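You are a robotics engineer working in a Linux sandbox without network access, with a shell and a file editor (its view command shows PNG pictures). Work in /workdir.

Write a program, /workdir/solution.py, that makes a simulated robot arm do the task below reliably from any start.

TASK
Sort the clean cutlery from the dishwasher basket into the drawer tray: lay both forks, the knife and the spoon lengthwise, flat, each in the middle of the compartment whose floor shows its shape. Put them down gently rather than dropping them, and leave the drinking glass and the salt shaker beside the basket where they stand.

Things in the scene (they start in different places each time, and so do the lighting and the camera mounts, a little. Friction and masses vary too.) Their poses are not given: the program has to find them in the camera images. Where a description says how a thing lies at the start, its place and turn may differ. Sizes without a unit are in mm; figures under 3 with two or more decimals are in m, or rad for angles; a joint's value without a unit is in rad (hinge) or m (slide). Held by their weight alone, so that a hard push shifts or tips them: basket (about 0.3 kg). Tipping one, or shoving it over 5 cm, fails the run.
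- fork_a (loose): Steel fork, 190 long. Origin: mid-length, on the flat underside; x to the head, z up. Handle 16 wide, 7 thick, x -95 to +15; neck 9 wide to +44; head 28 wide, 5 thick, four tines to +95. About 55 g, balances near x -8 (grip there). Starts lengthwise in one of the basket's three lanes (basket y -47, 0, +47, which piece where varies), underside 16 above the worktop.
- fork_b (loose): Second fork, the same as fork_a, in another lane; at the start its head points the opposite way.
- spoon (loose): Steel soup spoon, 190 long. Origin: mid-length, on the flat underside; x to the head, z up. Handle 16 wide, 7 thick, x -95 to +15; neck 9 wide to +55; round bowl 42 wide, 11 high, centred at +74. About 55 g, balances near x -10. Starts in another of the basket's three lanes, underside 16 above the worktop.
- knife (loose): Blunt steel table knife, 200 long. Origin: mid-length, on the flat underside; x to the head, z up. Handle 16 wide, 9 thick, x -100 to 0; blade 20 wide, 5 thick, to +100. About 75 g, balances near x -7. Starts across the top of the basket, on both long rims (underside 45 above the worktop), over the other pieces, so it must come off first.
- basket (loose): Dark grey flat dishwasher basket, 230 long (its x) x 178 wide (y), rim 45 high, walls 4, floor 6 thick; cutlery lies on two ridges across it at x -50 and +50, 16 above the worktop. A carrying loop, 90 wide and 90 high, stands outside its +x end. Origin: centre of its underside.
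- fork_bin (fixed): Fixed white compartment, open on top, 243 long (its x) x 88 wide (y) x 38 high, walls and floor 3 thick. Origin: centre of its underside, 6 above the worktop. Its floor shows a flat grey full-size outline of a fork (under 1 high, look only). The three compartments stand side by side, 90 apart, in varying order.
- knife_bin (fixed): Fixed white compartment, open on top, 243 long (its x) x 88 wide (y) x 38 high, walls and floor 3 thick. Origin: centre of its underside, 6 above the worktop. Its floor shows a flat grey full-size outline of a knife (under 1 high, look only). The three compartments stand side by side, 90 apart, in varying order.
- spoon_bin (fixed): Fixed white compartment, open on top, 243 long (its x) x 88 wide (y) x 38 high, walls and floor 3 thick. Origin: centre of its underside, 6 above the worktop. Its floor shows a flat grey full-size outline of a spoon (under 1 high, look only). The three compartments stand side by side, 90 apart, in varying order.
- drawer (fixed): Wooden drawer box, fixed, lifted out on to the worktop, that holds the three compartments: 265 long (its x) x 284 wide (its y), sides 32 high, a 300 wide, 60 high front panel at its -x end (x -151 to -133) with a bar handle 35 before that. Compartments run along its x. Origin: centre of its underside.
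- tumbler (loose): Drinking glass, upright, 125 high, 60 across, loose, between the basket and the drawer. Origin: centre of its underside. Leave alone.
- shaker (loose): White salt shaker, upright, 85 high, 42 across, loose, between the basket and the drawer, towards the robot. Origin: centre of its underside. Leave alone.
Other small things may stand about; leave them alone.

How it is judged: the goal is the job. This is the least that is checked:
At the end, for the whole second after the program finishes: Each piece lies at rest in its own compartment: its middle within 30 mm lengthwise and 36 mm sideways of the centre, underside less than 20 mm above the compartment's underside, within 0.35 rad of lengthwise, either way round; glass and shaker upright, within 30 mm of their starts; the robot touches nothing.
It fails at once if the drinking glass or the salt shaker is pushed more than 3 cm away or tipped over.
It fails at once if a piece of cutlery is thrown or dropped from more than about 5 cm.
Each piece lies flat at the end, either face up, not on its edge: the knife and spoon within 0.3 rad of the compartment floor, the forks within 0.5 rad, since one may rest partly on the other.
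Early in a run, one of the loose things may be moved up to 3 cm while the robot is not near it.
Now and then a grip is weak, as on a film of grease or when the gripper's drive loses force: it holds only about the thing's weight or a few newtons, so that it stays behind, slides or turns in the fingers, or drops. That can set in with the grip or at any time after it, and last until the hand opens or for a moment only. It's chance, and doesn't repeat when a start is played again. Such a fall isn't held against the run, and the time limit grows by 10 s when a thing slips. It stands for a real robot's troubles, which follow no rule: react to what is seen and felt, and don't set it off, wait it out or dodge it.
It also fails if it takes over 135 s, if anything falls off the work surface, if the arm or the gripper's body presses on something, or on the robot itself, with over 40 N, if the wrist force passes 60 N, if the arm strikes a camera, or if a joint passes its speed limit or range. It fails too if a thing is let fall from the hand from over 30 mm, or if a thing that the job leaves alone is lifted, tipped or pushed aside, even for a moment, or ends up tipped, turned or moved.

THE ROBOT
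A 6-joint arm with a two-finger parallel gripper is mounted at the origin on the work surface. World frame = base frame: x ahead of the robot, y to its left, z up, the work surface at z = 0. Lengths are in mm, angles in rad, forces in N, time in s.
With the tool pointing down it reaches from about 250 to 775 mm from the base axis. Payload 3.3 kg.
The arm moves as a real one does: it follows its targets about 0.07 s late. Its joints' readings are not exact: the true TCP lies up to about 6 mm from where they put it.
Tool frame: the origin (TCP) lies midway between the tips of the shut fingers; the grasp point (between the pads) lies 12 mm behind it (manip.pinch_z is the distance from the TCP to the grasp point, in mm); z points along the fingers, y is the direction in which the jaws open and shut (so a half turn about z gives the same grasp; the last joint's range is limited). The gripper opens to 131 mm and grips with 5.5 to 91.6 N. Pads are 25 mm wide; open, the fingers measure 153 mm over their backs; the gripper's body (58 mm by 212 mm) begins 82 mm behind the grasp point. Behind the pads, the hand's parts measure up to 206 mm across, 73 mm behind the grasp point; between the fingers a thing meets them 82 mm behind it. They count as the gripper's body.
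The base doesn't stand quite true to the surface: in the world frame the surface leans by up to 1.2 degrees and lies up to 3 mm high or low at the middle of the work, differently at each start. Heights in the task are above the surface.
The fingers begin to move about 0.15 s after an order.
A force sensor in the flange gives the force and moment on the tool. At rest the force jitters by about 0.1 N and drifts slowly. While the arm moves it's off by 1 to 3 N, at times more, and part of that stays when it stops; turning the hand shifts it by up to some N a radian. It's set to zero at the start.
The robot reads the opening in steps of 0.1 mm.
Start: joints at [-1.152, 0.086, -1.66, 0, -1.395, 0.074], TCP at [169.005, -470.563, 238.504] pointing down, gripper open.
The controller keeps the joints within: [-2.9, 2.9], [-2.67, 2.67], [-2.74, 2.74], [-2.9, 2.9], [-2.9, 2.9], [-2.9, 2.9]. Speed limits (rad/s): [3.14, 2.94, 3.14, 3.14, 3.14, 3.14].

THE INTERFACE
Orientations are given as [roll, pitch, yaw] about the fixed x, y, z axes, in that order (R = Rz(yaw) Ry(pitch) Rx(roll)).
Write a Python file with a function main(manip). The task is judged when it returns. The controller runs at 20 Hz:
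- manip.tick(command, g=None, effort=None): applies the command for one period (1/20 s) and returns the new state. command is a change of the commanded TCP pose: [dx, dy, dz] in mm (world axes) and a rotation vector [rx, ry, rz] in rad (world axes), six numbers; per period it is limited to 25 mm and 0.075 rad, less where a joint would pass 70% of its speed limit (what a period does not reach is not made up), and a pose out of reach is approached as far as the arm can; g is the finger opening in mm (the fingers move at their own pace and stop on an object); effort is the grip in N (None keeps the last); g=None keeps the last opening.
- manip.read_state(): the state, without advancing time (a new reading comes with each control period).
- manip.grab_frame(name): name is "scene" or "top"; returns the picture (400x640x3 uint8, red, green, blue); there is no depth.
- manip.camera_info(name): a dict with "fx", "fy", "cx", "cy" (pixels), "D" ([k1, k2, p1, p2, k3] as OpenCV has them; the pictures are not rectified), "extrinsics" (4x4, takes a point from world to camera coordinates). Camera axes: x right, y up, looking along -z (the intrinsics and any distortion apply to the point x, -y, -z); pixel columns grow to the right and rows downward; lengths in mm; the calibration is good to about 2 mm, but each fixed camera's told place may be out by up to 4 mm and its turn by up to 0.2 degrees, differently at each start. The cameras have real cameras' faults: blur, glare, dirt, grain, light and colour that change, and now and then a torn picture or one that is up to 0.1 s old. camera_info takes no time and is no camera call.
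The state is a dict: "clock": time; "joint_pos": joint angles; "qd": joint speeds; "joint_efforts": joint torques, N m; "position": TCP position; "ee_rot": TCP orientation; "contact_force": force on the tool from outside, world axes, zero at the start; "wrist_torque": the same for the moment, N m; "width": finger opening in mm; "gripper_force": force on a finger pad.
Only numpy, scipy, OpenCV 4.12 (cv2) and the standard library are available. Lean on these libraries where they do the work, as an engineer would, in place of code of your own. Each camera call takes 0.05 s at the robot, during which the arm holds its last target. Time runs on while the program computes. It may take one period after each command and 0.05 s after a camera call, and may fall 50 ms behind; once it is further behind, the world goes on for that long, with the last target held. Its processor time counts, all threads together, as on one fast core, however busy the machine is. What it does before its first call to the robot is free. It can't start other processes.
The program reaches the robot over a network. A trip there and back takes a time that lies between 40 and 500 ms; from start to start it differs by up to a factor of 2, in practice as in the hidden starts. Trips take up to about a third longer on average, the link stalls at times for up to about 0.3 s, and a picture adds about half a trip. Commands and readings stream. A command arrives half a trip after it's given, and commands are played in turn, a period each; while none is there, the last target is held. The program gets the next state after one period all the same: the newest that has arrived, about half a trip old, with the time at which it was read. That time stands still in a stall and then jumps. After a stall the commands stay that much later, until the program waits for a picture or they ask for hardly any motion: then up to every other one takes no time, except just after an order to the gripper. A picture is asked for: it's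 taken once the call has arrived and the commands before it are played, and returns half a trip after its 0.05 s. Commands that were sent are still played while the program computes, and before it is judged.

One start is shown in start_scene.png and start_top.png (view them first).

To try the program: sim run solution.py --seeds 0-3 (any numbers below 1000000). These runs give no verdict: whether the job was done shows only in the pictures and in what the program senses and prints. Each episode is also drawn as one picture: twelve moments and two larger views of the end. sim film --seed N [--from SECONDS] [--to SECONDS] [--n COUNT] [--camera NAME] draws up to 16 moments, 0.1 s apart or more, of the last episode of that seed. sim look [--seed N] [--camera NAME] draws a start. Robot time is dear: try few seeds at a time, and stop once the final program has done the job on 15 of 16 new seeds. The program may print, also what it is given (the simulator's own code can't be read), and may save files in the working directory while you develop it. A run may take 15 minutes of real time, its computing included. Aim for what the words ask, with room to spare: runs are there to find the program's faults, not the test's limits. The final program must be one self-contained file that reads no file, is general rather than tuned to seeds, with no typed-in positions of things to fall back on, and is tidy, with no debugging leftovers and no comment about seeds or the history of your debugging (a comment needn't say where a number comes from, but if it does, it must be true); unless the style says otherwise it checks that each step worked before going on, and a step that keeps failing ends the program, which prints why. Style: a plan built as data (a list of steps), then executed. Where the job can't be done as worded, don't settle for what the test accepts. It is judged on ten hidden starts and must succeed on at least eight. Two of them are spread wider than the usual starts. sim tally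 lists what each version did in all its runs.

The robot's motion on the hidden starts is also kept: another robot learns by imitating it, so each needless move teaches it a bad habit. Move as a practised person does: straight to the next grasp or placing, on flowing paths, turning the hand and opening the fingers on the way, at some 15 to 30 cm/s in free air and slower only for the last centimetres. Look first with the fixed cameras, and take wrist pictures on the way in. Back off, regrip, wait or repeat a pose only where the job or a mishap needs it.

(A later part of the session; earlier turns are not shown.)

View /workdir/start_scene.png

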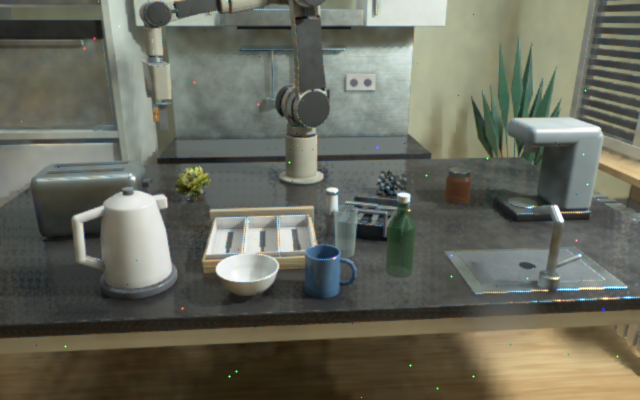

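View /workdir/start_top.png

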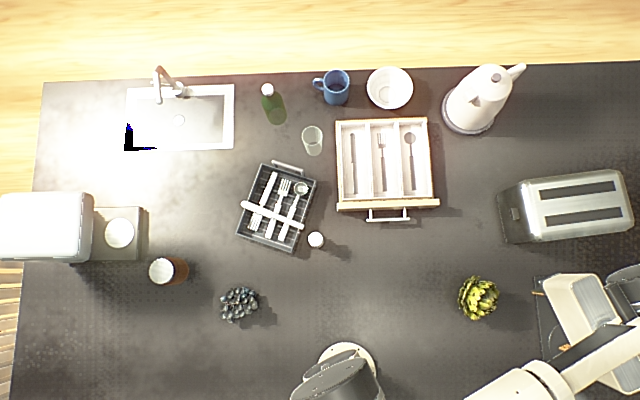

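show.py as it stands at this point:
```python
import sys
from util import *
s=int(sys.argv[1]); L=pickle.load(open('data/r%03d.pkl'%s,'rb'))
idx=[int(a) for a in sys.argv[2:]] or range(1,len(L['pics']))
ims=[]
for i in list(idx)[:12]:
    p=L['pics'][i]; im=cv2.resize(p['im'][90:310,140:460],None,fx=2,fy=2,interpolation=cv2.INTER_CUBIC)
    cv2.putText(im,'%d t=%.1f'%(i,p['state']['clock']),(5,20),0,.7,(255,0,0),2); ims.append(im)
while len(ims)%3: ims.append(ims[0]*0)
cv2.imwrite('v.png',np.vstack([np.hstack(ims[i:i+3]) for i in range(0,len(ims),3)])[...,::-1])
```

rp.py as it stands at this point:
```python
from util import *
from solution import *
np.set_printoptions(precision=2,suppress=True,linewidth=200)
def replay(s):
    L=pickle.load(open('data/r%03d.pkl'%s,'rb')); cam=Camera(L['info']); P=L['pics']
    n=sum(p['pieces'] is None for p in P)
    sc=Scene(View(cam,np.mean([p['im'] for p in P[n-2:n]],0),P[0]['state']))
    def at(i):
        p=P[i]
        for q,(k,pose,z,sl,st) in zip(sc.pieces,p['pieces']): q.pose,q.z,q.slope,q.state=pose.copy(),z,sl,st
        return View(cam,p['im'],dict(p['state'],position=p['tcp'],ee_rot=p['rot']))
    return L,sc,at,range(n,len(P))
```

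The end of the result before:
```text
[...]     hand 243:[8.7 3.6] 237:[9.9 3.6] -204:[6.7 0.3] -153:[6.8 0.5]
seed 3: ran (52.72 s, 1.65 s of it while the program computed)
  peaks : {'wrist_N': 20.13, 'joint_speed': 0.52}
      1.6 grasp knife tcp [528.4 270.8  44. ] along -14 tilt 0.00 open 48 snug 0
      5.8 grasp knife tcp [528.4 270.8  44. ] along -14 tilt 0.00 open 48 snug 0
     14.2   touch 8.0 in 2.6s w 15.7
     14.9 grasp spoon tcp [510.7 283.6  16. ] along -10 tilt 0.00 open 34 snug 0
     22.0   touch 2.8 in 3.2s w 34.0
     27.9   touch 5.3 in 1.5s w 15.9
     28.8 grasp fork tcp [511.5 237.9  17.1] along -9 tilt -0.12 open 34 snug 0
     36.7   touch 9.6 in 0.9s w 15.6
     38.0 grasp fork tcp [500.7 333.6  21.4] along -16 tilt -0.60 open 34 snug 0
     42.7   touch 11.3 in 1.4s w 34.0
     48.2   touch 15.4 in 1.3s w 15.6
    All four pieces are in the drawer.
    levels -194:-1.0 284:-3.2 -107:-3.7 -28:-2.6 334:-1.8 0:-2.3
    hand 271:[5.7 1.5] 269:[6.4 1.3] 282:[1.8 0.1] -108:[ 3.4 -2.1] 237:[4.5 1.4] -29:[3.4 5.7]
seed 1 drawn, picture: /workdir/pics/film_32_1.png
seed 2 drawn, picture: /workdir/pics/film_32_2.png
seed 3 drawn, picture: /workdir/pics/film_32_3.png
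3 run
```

```bash
cd /workdir; python3 show.py 3 2 3 4 5 6 7 8 9 10 11; cp v.png v3.png; python3 show.py 1 2 3 4 5 6 7 8 9 10 11 12 13
```

View /workdir/v3.png

View /workdir/v.png

View /workdir/pics/film_32_2.png

```text
Traceback (most recent call last):
  File "/workdir/show.py", line 7, in <module>
    p=L['pics'][i]; im=cv2.resize(p['im'][90:310,140:460],None,fx=2,fy=2,interpolation=cv2.INTER_CUBIC)
      ~~~~~~~~~^^^
IndexError: list index out of range
Traceback (most recent call last):
  File "/workdir/show.py", line 7, in <module>
    p=L['pics'][i]; im=cv2.resize(p['im'][90:310,140:460],None,fx=2,fy=2,interpolation=cv2.INTER_CUBIC)
      ~~~~~~~~~^^^
IndexError: list index out of range
```

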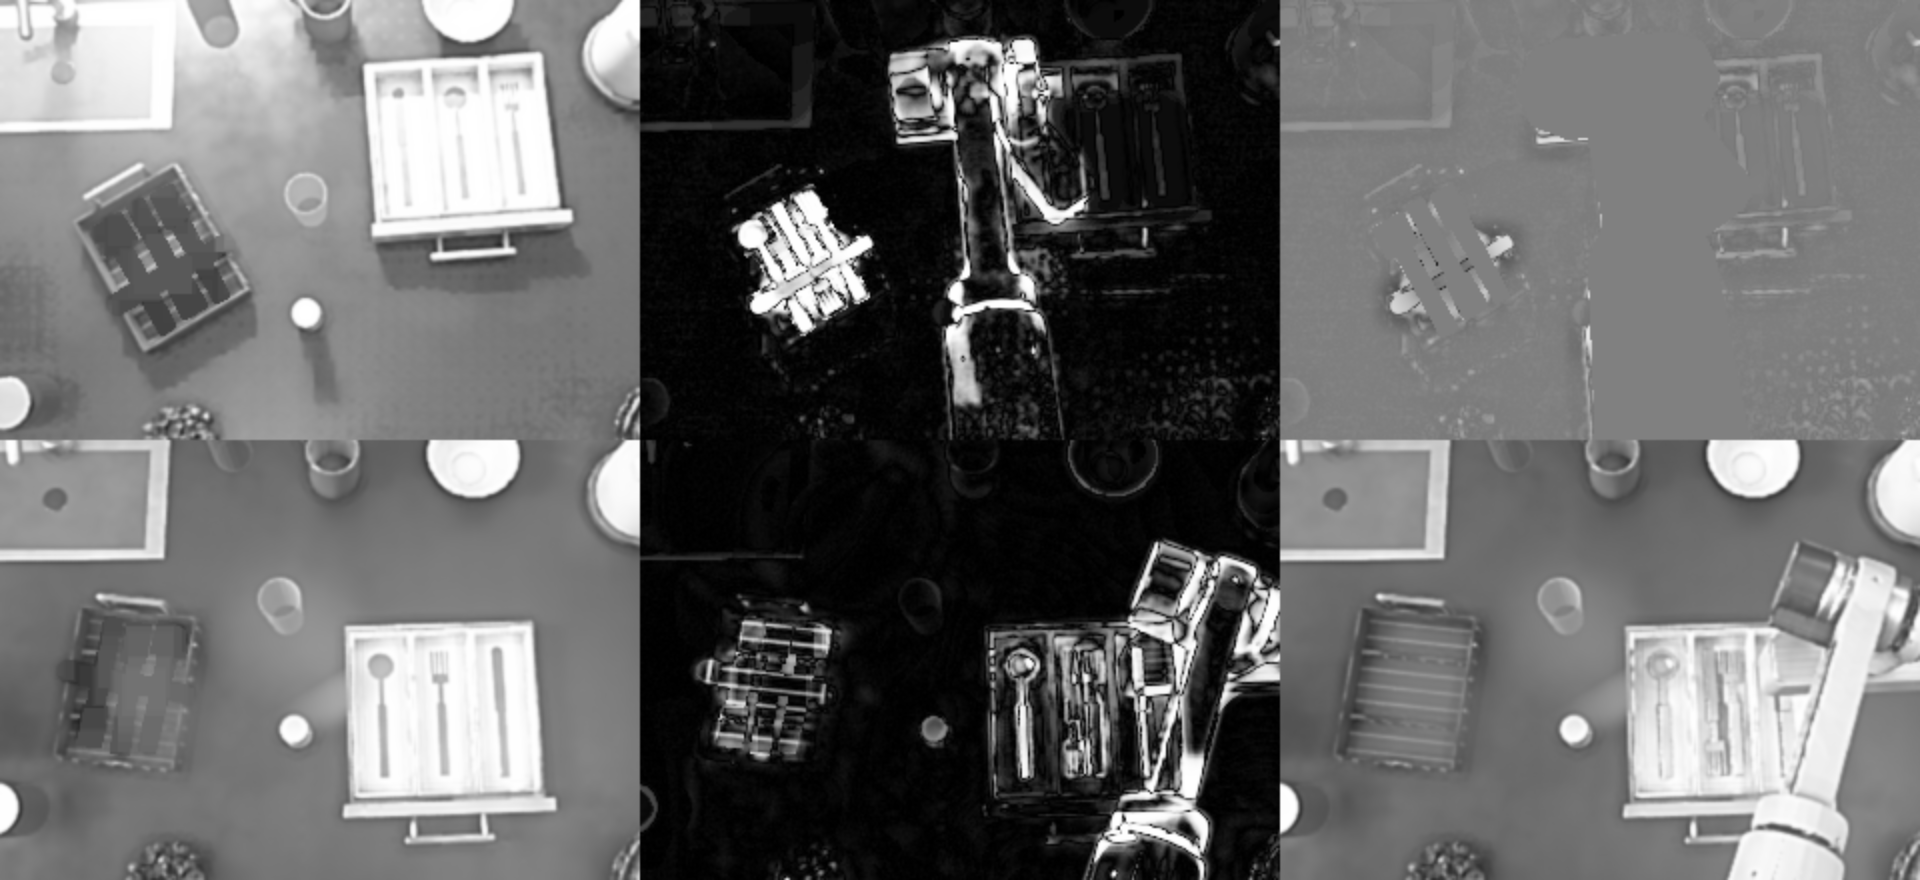

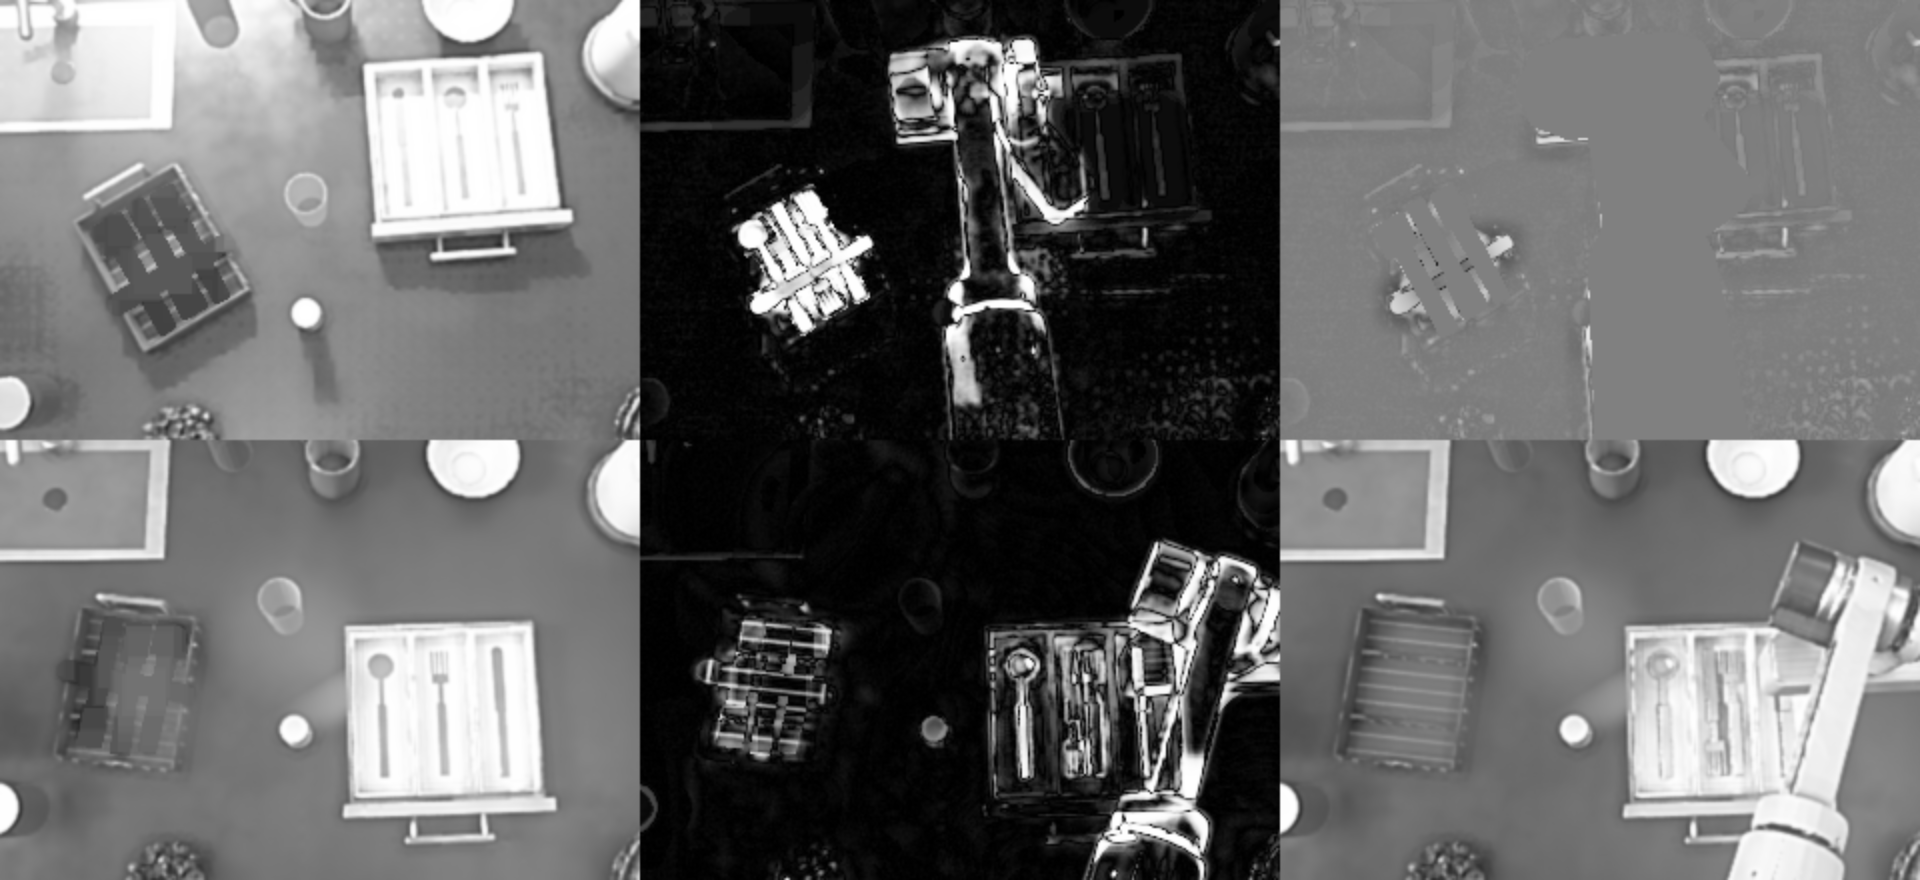

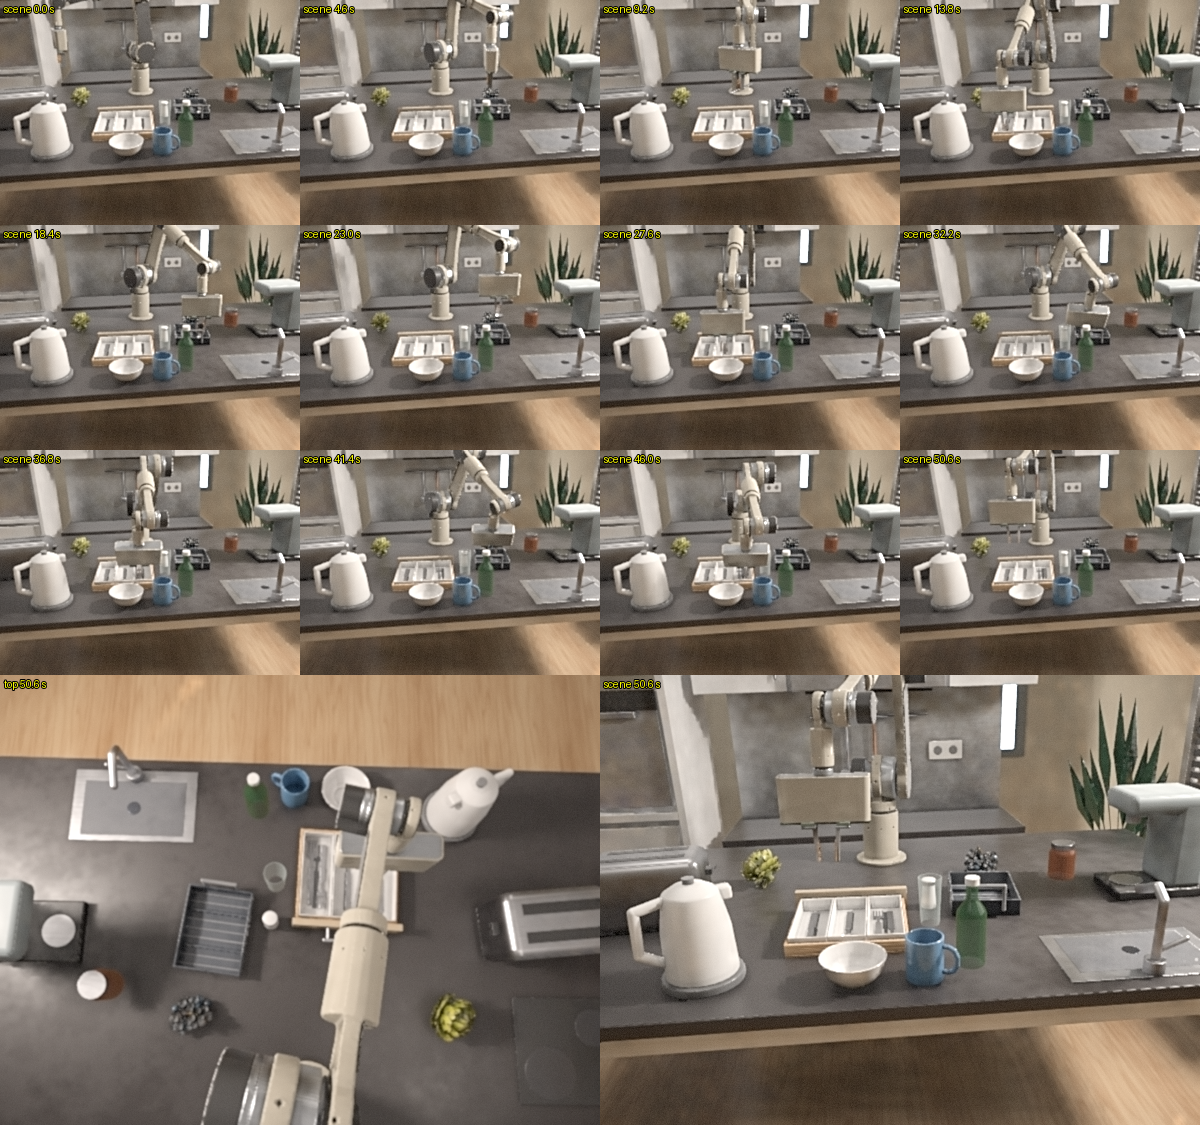

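```bash
cd /workdir; cat > hg.py <<'E'
import sys
from rp import *
rows=[]
for s in map(int,sys.argv[1:]):
    L,sc,at,I=replay(s); A=Alignment(); A.touches=[(Pose(t,Rotation.from_rotvec(r)),l,e) for t,r,l,e in L['touch']]
    ims=[]
    for i in list(I)[:8]:
        v=at(i); st=v.state; R=Rotation.from_euler("xyz", st["ee_rot"]); M=R.as_matrix(); tcp=st['position']-[0,0,A.level(Pose(st['position'],R))[0]]
        sh=find_hand(v,tcp); o=np.r_[sh,0] if sh is not None else np.zeros(3)
        P=lattice(np.arange(-60,60,.6),np.arange(-135,135,.6),[-BODY_TO]).reshape(200,450,3)@M.T+tcp+o
        im=cv2.remap(L['pics'][i]['im'],v.camera.project(P),None,cv2.INTER_CUBIC); h=v.sample(v.behind_arm,P); im[h>0]=im[h>0]*.75
        for x,y in BODY_OUTLINE[0][::3,:2]: cv2.circle(im,(int((y+135)/.6),int((x+60)/.6)),1,(255,0,0),-1)
        cv2.putText(im,'%d/%d y%.0f %s'%(s,i,tcp[1],sh),(5,16),0,.55,(0,255,0),2); ims.append(im)
    ims+=[ims[0]*0]*(8-len(ims)); rows+=[np.hstack(ims[:4]),np.hstack(ims[4:])]
cv2.imwrite('v.png',np.vstack(rows)[...,::-1])
E
python3 hg.py 0 1 2 3
```

View /workdir/v.png

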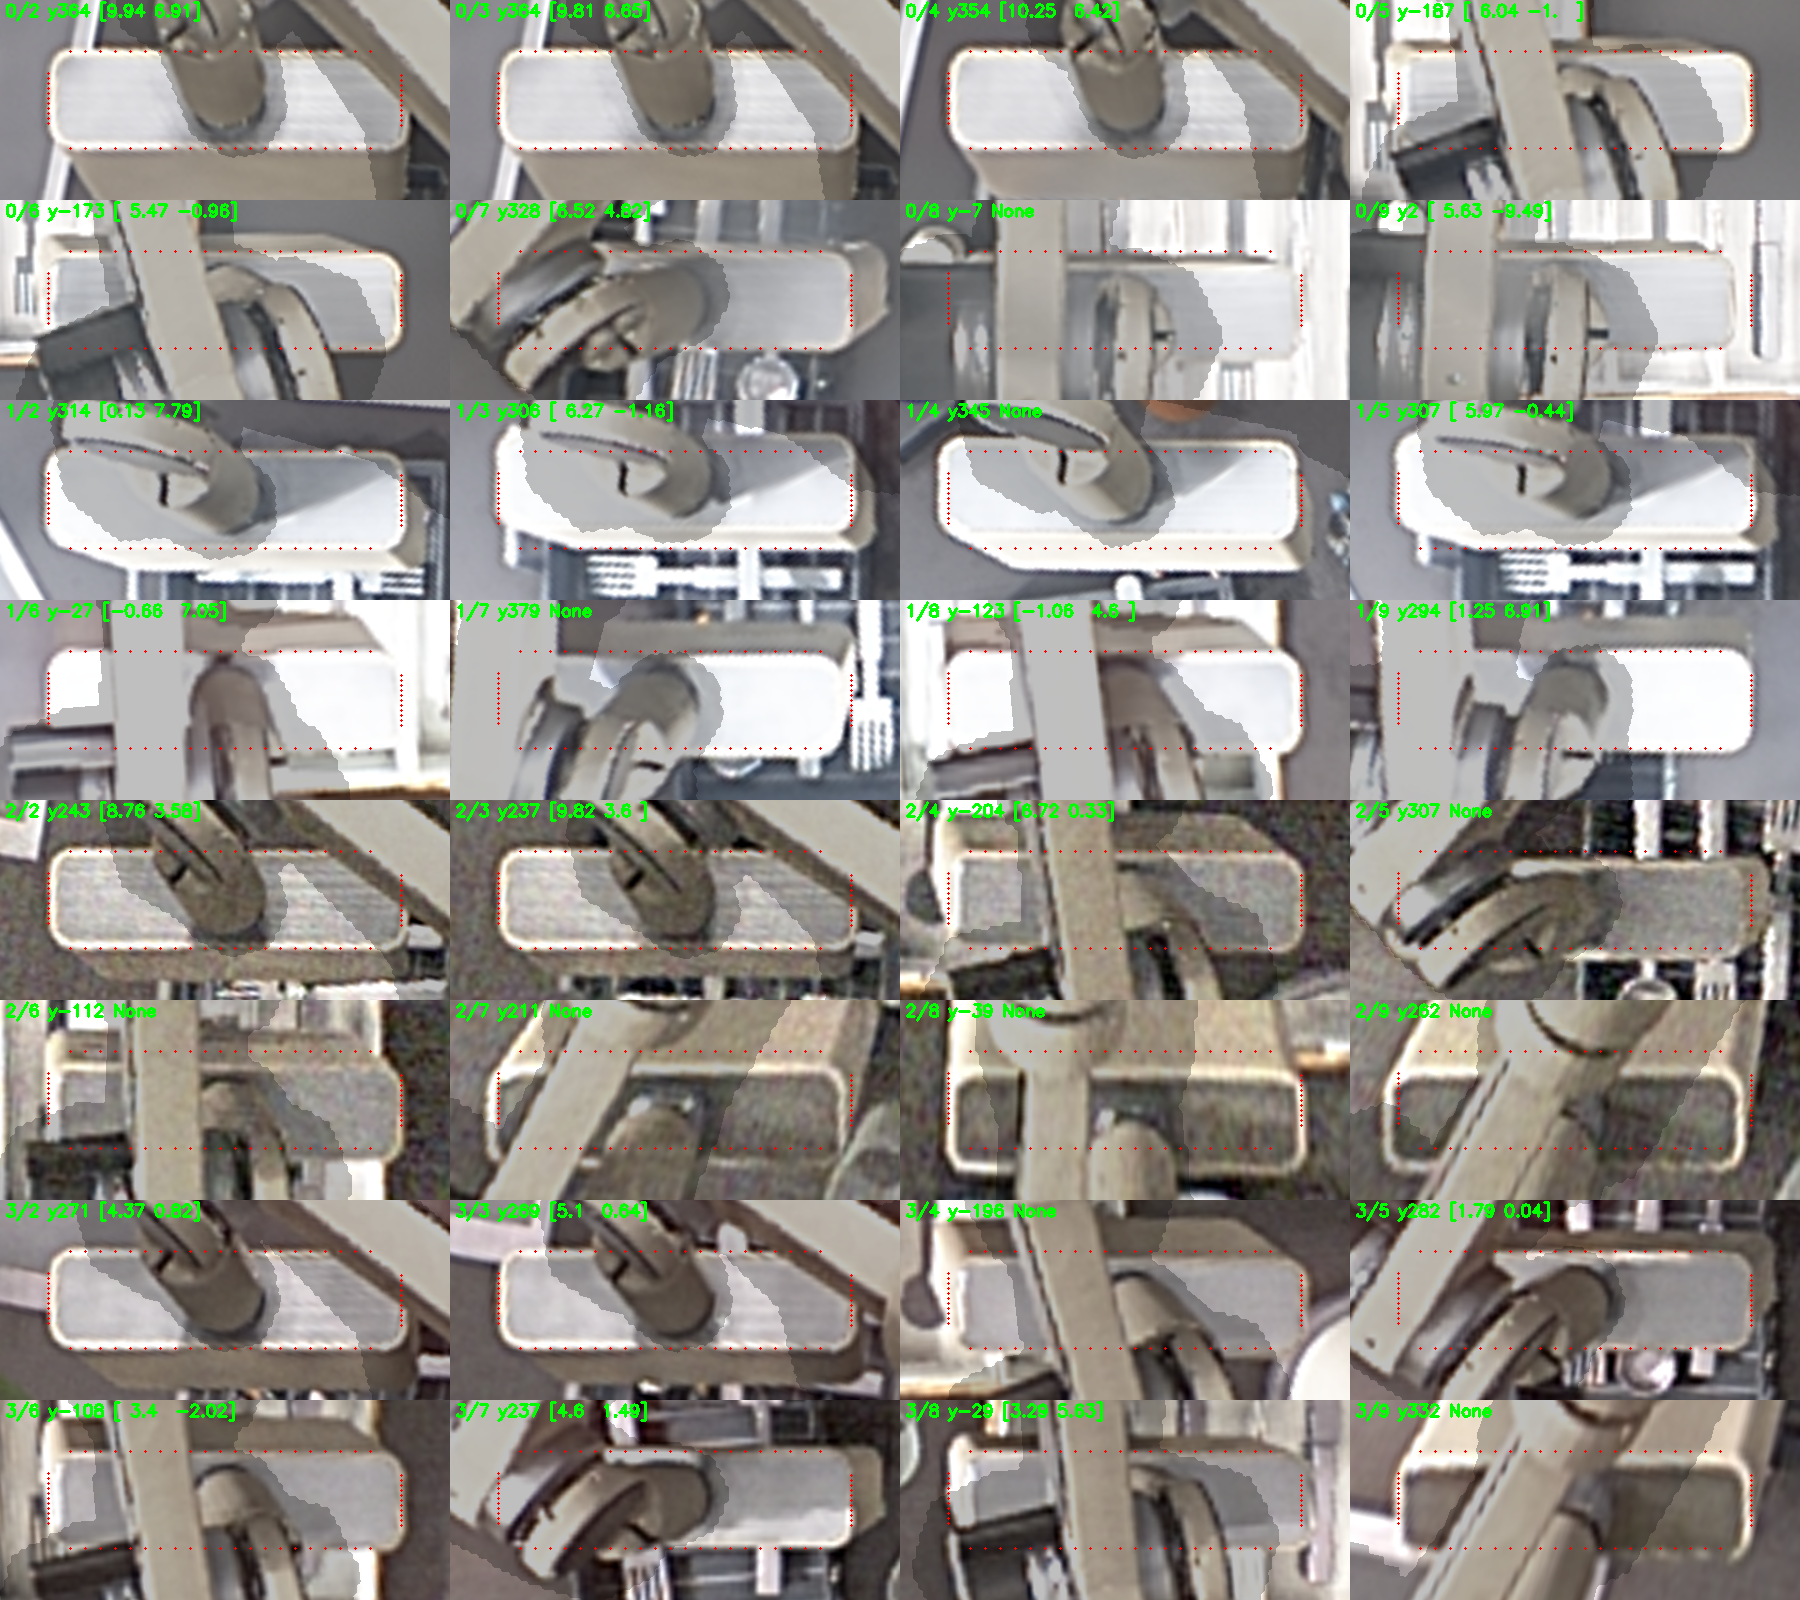

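```bash
cd /workdir; cat > t5.py <<'E'
from rp import *
np.set_printoptions(precision=0,suppress=True,linewidth=250)
for s,i in ((0,2),(0,4),(2,2),(3,2),(3,3),(1,2),(1,4)):
    L,sc,at,I=replay(s); v=at(i); st=v.state; M=Rotation.from_euler("xyz", st["ee_rot"]).as_matrix()
    A=Alignment(); A.touches=[(Pose(t,Rotation.from_rotvec(r)),l,e) for t,r,l,e in L['touch']]
    tcp=st['position']-[0,0,A.level(Pose(st['position'],Rotation.from_matrix(M)))[0]]
    ch=v.rgb[...,0]+v.rgb[...,1]-2*v.rgb[...,2]; g=v.rgb.mean(2)
    for name,ds,mk in (('end-',np.arange(-124,-93,1.5),lambda d:lattice(np.arange(-5,15),[d],[-208])),('end+',np.arange(88,119,1.5),lambda d:lattice(np.arange(-12,12),[d],[-208])),('far',np.arange(-45,-14,1.5),lambda d:lattice([d],np.arange(45,85),[-208])),('near',np.arange(10,41,1.5),lambda d:lattice([d],np.arange(45,85),[-208]))):
        G=np.array([v.sample(g,mk(d)@M.T+tcp).mean() for d in ds]); C=np.array([v.sample(ch,mk(d)@M.T+tcp).mean() for d in ds])
        print(s,i,name,'peak %.1f chroma %.1f'%(ds[G.argmax()],ds[C.argmax()]),G,C)
E
python3 t5.py
```

```text
0 2 end- peak -110.5 chroma -112.0 [142. 142. 142. 141. 136. 129. 130. 153. 208. 244. 241. 223. 215. 215. 217. 218. 219. 220. 220. 220. 220.] [-10. -10. -11. -11.  -9.  -5.   4.  13.  17.  14.  16.  13.   6.  -1.  -5.  -6.  -6.  -6.  -5.  -5.  -5.]
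0 2 end+ peak 88.0 chroma 100.0 [229. 227. 225. 223. 220. 215. 198. 190. 191. 164. 128. 117. 127. 139. 148. 151. 153. 155. 156. 158. 162.] [-2.  1.  4.  8. 14. 22. 31. 40. 44. 43. 38. 33. 31. 32. 34. 36. 38. 39. 39. 37. 36.]
0 2 far peak -15.0 chroma -34.5 [138. 134. 130. 124. 118. 120. 139. 169. 179. 179. 193. 206. 208. 214. 219. 224. 222. 221. 224. 229. 233.] [26. 25. 25. 26. 31. 39. 47. 51. 50. 44. 36. 27. 20. 14. 10.  7.  4.  3.  2.  1. -0.]
0 2 near peak 20.5 chroma 32.5 [221. 220. 218. 216. 213. 211. 218. 226. 214. 178. 148. 134. 135. 138. 140. 140. 140. 140. 140. 139. 139.] [-5. -5. -6. -7. -6. -2.  5. 11. 17. 21. 25. 29. 33. 37. 39. 39. 39. 38. 38. 38. 38.]
0 4 end- peak -110.5 chroma -113.5 [109. 108. 106. 102.  94.  88. 102. 146. 207. 244. 241. 229. 225. 223. 223. 223. 223. 223. 222. 222. 222.] [-3. -4. -4. -3.  1.  7. 15. 21. 18. 12. 15. 13.  5. -1. -5. -6. -6. -6. -6. -6. -6.]
0 4 end+ peak 88.0 chroma 100.0 [225. 225. 224. 223. 219. 209. 194. 196. 183. 142. 120. 119. 125. 131. 135. 140. 144. 147. 148. 147. 147.] [-2.  0.  4. 10. 18. 28. 38. 43. 44. 39. 32. 27. 24. 24. 26. 29. 32. 34. 36. 36. 36.]
0 4 far peak -15.0 chroma -33.0 [147. 140. 132. 126. 121. 122. 135. 158. 170. 176. 192. 202. 207. 214. 219. 224. 221. 219. 222. 226. 231.] [27. 26. 25. 26. 30. 35. 41. 45. 45. 41. 35. 27. 20. 14. 10.  6.  4.  2.  0. -1. -2.]
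0 4 near peak 20.5 chroma 32.5 [219. 218. 216. 214. 212. 212. 218. 221. 205. 173. 146. 135. 135. 139. 142. 143. 143. 143. 143. 142. 142.] [-5. -6. -6. -6. -4. -0.  5. 11. 15. 18. 21. 24. 27. 29. 30. 30. 30. 29. 28. 27. 26.]
2 2 end- peak -110.5 chroma -112.0 [ 95.  90.  92.  94.  93.  87.  82. 105. 171. 235. 234. 203. 181. 177. 181. 184. 186. 187. 187. 188. 195.] [20. 21. 22. 21. 21. 24. 33. 44. 50. 36. 37. 46. 35. 21. 11.  6.  4.  5.  6.  9. 12.]
2 2 end+ peak 88.0 chroma 101.5 [181. 178. 171. 167. 160. 150. 146. 160. 162. 138. 108. 109. 113. 123. 133. 142. 148. 158. 165. 169. 175.] [22. 24. 25. 25. 28. 34. 41. 42. 47. 50. 46. 39. 37. 36. 37. 38. 39. 38. 37. 38. 41.]
2 2 far peak -45.0 chroma -33.0 [199. 192. 187. 180. 172. 164. 158. 158. 163. 171. 162. 153. 151. 157. 165. 172. 170. 171. 188. 196. 195.] [41. 43. 43. 42. 44. 45. 47. 48. 49. 45. 45. 44. 40. 36. 31. 28. 26. 26. 25. 24. 22.]
2 2 near peak 23.5 chroma 38.5 [190. 185. 183. 186. 184. 179. 181. 185. 201. 233. 217. 158. 117. 112. 119. 122. 125. 127. 128. 128. 124.] [10.  8.  7.  6.  7. 10. 17. 27. 34. 27. 35. 40. 36. 34. 36. 39. 41. 43. 44. 45. 44.]
3 2 end- peak -104.5 chroma -107.5 [130. 131. 133. 136. 139. 141. 143. 141. 135. 133. 152. 192. 233. 234. 199. 182. 184. 190. 194. 195. 196.] [ 8.  7.  6.  5.  4.  3.  2.  2.  6. 13. 24. 32. 28. 26. 27. 18.  8.  2. -1. -2. -2.]
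3 2 end+ peak 88.0 chroma 104.5 [185. 178. 173. 167. 162. 158. 156. 156. 151. 143. 148. 144. 135. 135. 141. 150. 158. 165. 170. 176. 181.] [18. 20. 22. 24. 26. 28. 31. 34. 38. 42. 45. 46. 45. 43. 42. 40. 39. 38. 37. 38. 37.]
3 2 far peak -45.0 chroma -30.0 [195. 189. 186. 179. 172. 163. 156. 151. 142. 137. 138. 153. 161. 152. 156. 167. 173. 173. 180. 186. 187.] [37. 38. 37. 37. 37. 36. 37. 38. 41. 44. 48. 47. 44. 43. 38. 31. 27. 23. 20. 18. 15.]
3 2 near peak 26.5 chroma 40.0 [197. 198. 203. 207. 211. 210. 201. 194. 191. 196. 209. 226. 221. 169. 119.  96.  97. 103. 107. 109. 108.] [ 2.  2.  3.  3.  2.  1.  0.  2.  5. 11. 19. 21. 24. 28. 28. 29. 32. 35. 37. 38. 38.]
3 3 end- peak -106.0 chroma -109.0 [ 96.  96.  96.  94.  93.  91.  85.  76.  75. 102. 156. 216. 240. 213. 190. 190. 194. 197. 199. 199. 199.] [10.  9.  8.  8.  8. 10. 13. 20. 29. 39. 45. 37. 29. 30. 23. 11.  3. -2. -3. -4. -3.]
3 3 end+ peak 88.0 chroma 103.0 [190. 185. 182. 179. 178. 175. 169. 161. 151. 152. 143. 122. 113. 117. 134. 144. 147. 147. 146. 144. 144.] [20. 21. 22. 22. 24. 28. 33. 40. 47. 51. 51. 49. 44. 39. 37. 36. 37. 38. 39. 41. 43.]
3 3 far peak -45.0 chroma -27.0 [202. 196. 190. 183. 177. 168. 163. 155. 142. 127. 123. 134. 145. 145. 152. 165. 169. 172. 178. 181. 190.] [37. 38. 39. 40. 39. 39. 38. 35. 37. 39. 41. 44. 46. 45. 42. 35. 29. 25. 21. 18. 16.]
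3 3 near peak 26.5 chroma 40.0 [201. 202. 206. 210. 211. 207. 201. 197. 197. 201. 212. 226. 214. 163. 114.  91.  90.  98. 103. 105. 105.] [ 2.  2.  2.  2.  1.  1.  1.  2.  5. 11. 17. 22. 25. 27. 26. 27. 29. 32. 34. 36. 37.]
1 2 end- peak -104.5 chroma -109.0 [148. 148. 148. 149. 150. 149. 147. 140. 131. 142. 192. 239. 253. 255. 255. 254. 253. 252. 252. 251. 251.] [-21. -20. -20. -20. -20. -20. -19. -15.  -8.  -0.   4.   1.  -0.  -0.  -0.  -2.  -4.  -4.  -5.  -5.  -5.]
1 2 end+ peak 101.5 chroma 106.0 [233. 234. 235. 235. 235. 235. 234. 234. 241. 251. 249. 213. 152. 125. 130. 137. 138. 136. 134. 132. 122.] [-14. -14. -14. -15. -15. -15. -13.  -8.  -2.   1.   4.  14.  19.  19.  18.  17.  16.  12.   6.  -2. -10.]
1 2 far peak -33.0 chroma -34.5 [115. 111. 106. 100.  97. 108. 137. 171. 183. 167. 146. 140. 144. 147. 149. 150. 151. 153. 155. 157. 160.] [-12. -12. -12.  -9.  -3.   5.  13.  17.  14.   5.  -6. -15. -19. -20. -20. -19. -19. -19. -18. -18. -18.]
1 2 near peak 22.0 chroma 31.0 [239. 240. 241. 241. 240. 238. 239. 248. 253. 244. 228. 221. 222. 226. 231. 236. 239. 239. 238. 239. 239.] [-14. -14. -14. -14. -12.  -8.  -2.   3.   5.  10.  13.  14.  15.  17.  17.  15.  11.   5.  -3.  -9. -14.]
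1 4 end- peak -106.0 chroma -110.5 [134. 133. 132. 132. 131. 130. 125. 114. 107. 143. 216. 252. 254. 250. 245. 244. 244. 244. 243. 243. 244.] [-12. -12. -12. -13. -13. -13. -11.  -6.   3.  13.  11.   2.   1.   2.  -3.  -8. -10. -11. -12. -11. -11.]
1 4 end+ peak 101.5 chroma 104.5 [245. 245. 245. 245. 246. 246. 245. 245. 250. 250. 221. 166. 141. 142. 143. 139. 132. 125. 121. 121. 122.] [-10. -10. -11. -11. -11. -11.  -7.  -1.   4.   7.  18.  24.  22.  19.  15.  10.   4.  -1.  -4.  -6.  -6.]
1 4 far peak -15.0 chroma -33.0 [110. 110. 110. 109. 106. 100. 103. 134. 180. 194. 176. 162. 164. 170. 175. 180. 184. 189. 196. 202. 208.] [ -5.  -6.  -7.  -7.  -5.   2.  14.  26.  30.  23.   8.  -6. -15. -18. -18. -16. -15. -14. -13. -12. -12.]
1 4 near peak 40.0 chroma 34.0 [245. 246. 247. 248. 248. 247. 244. 245. 251. 252. 244. 234. 232. 233. 234. 235. 236. 239. 243. 249. 254.] [-9. -9. -9. -9. -9. -8. -5. -0.  4.  8. 12. 15. 18. 20. 21. 21. 21. 21. 21. 16.  5.]
```

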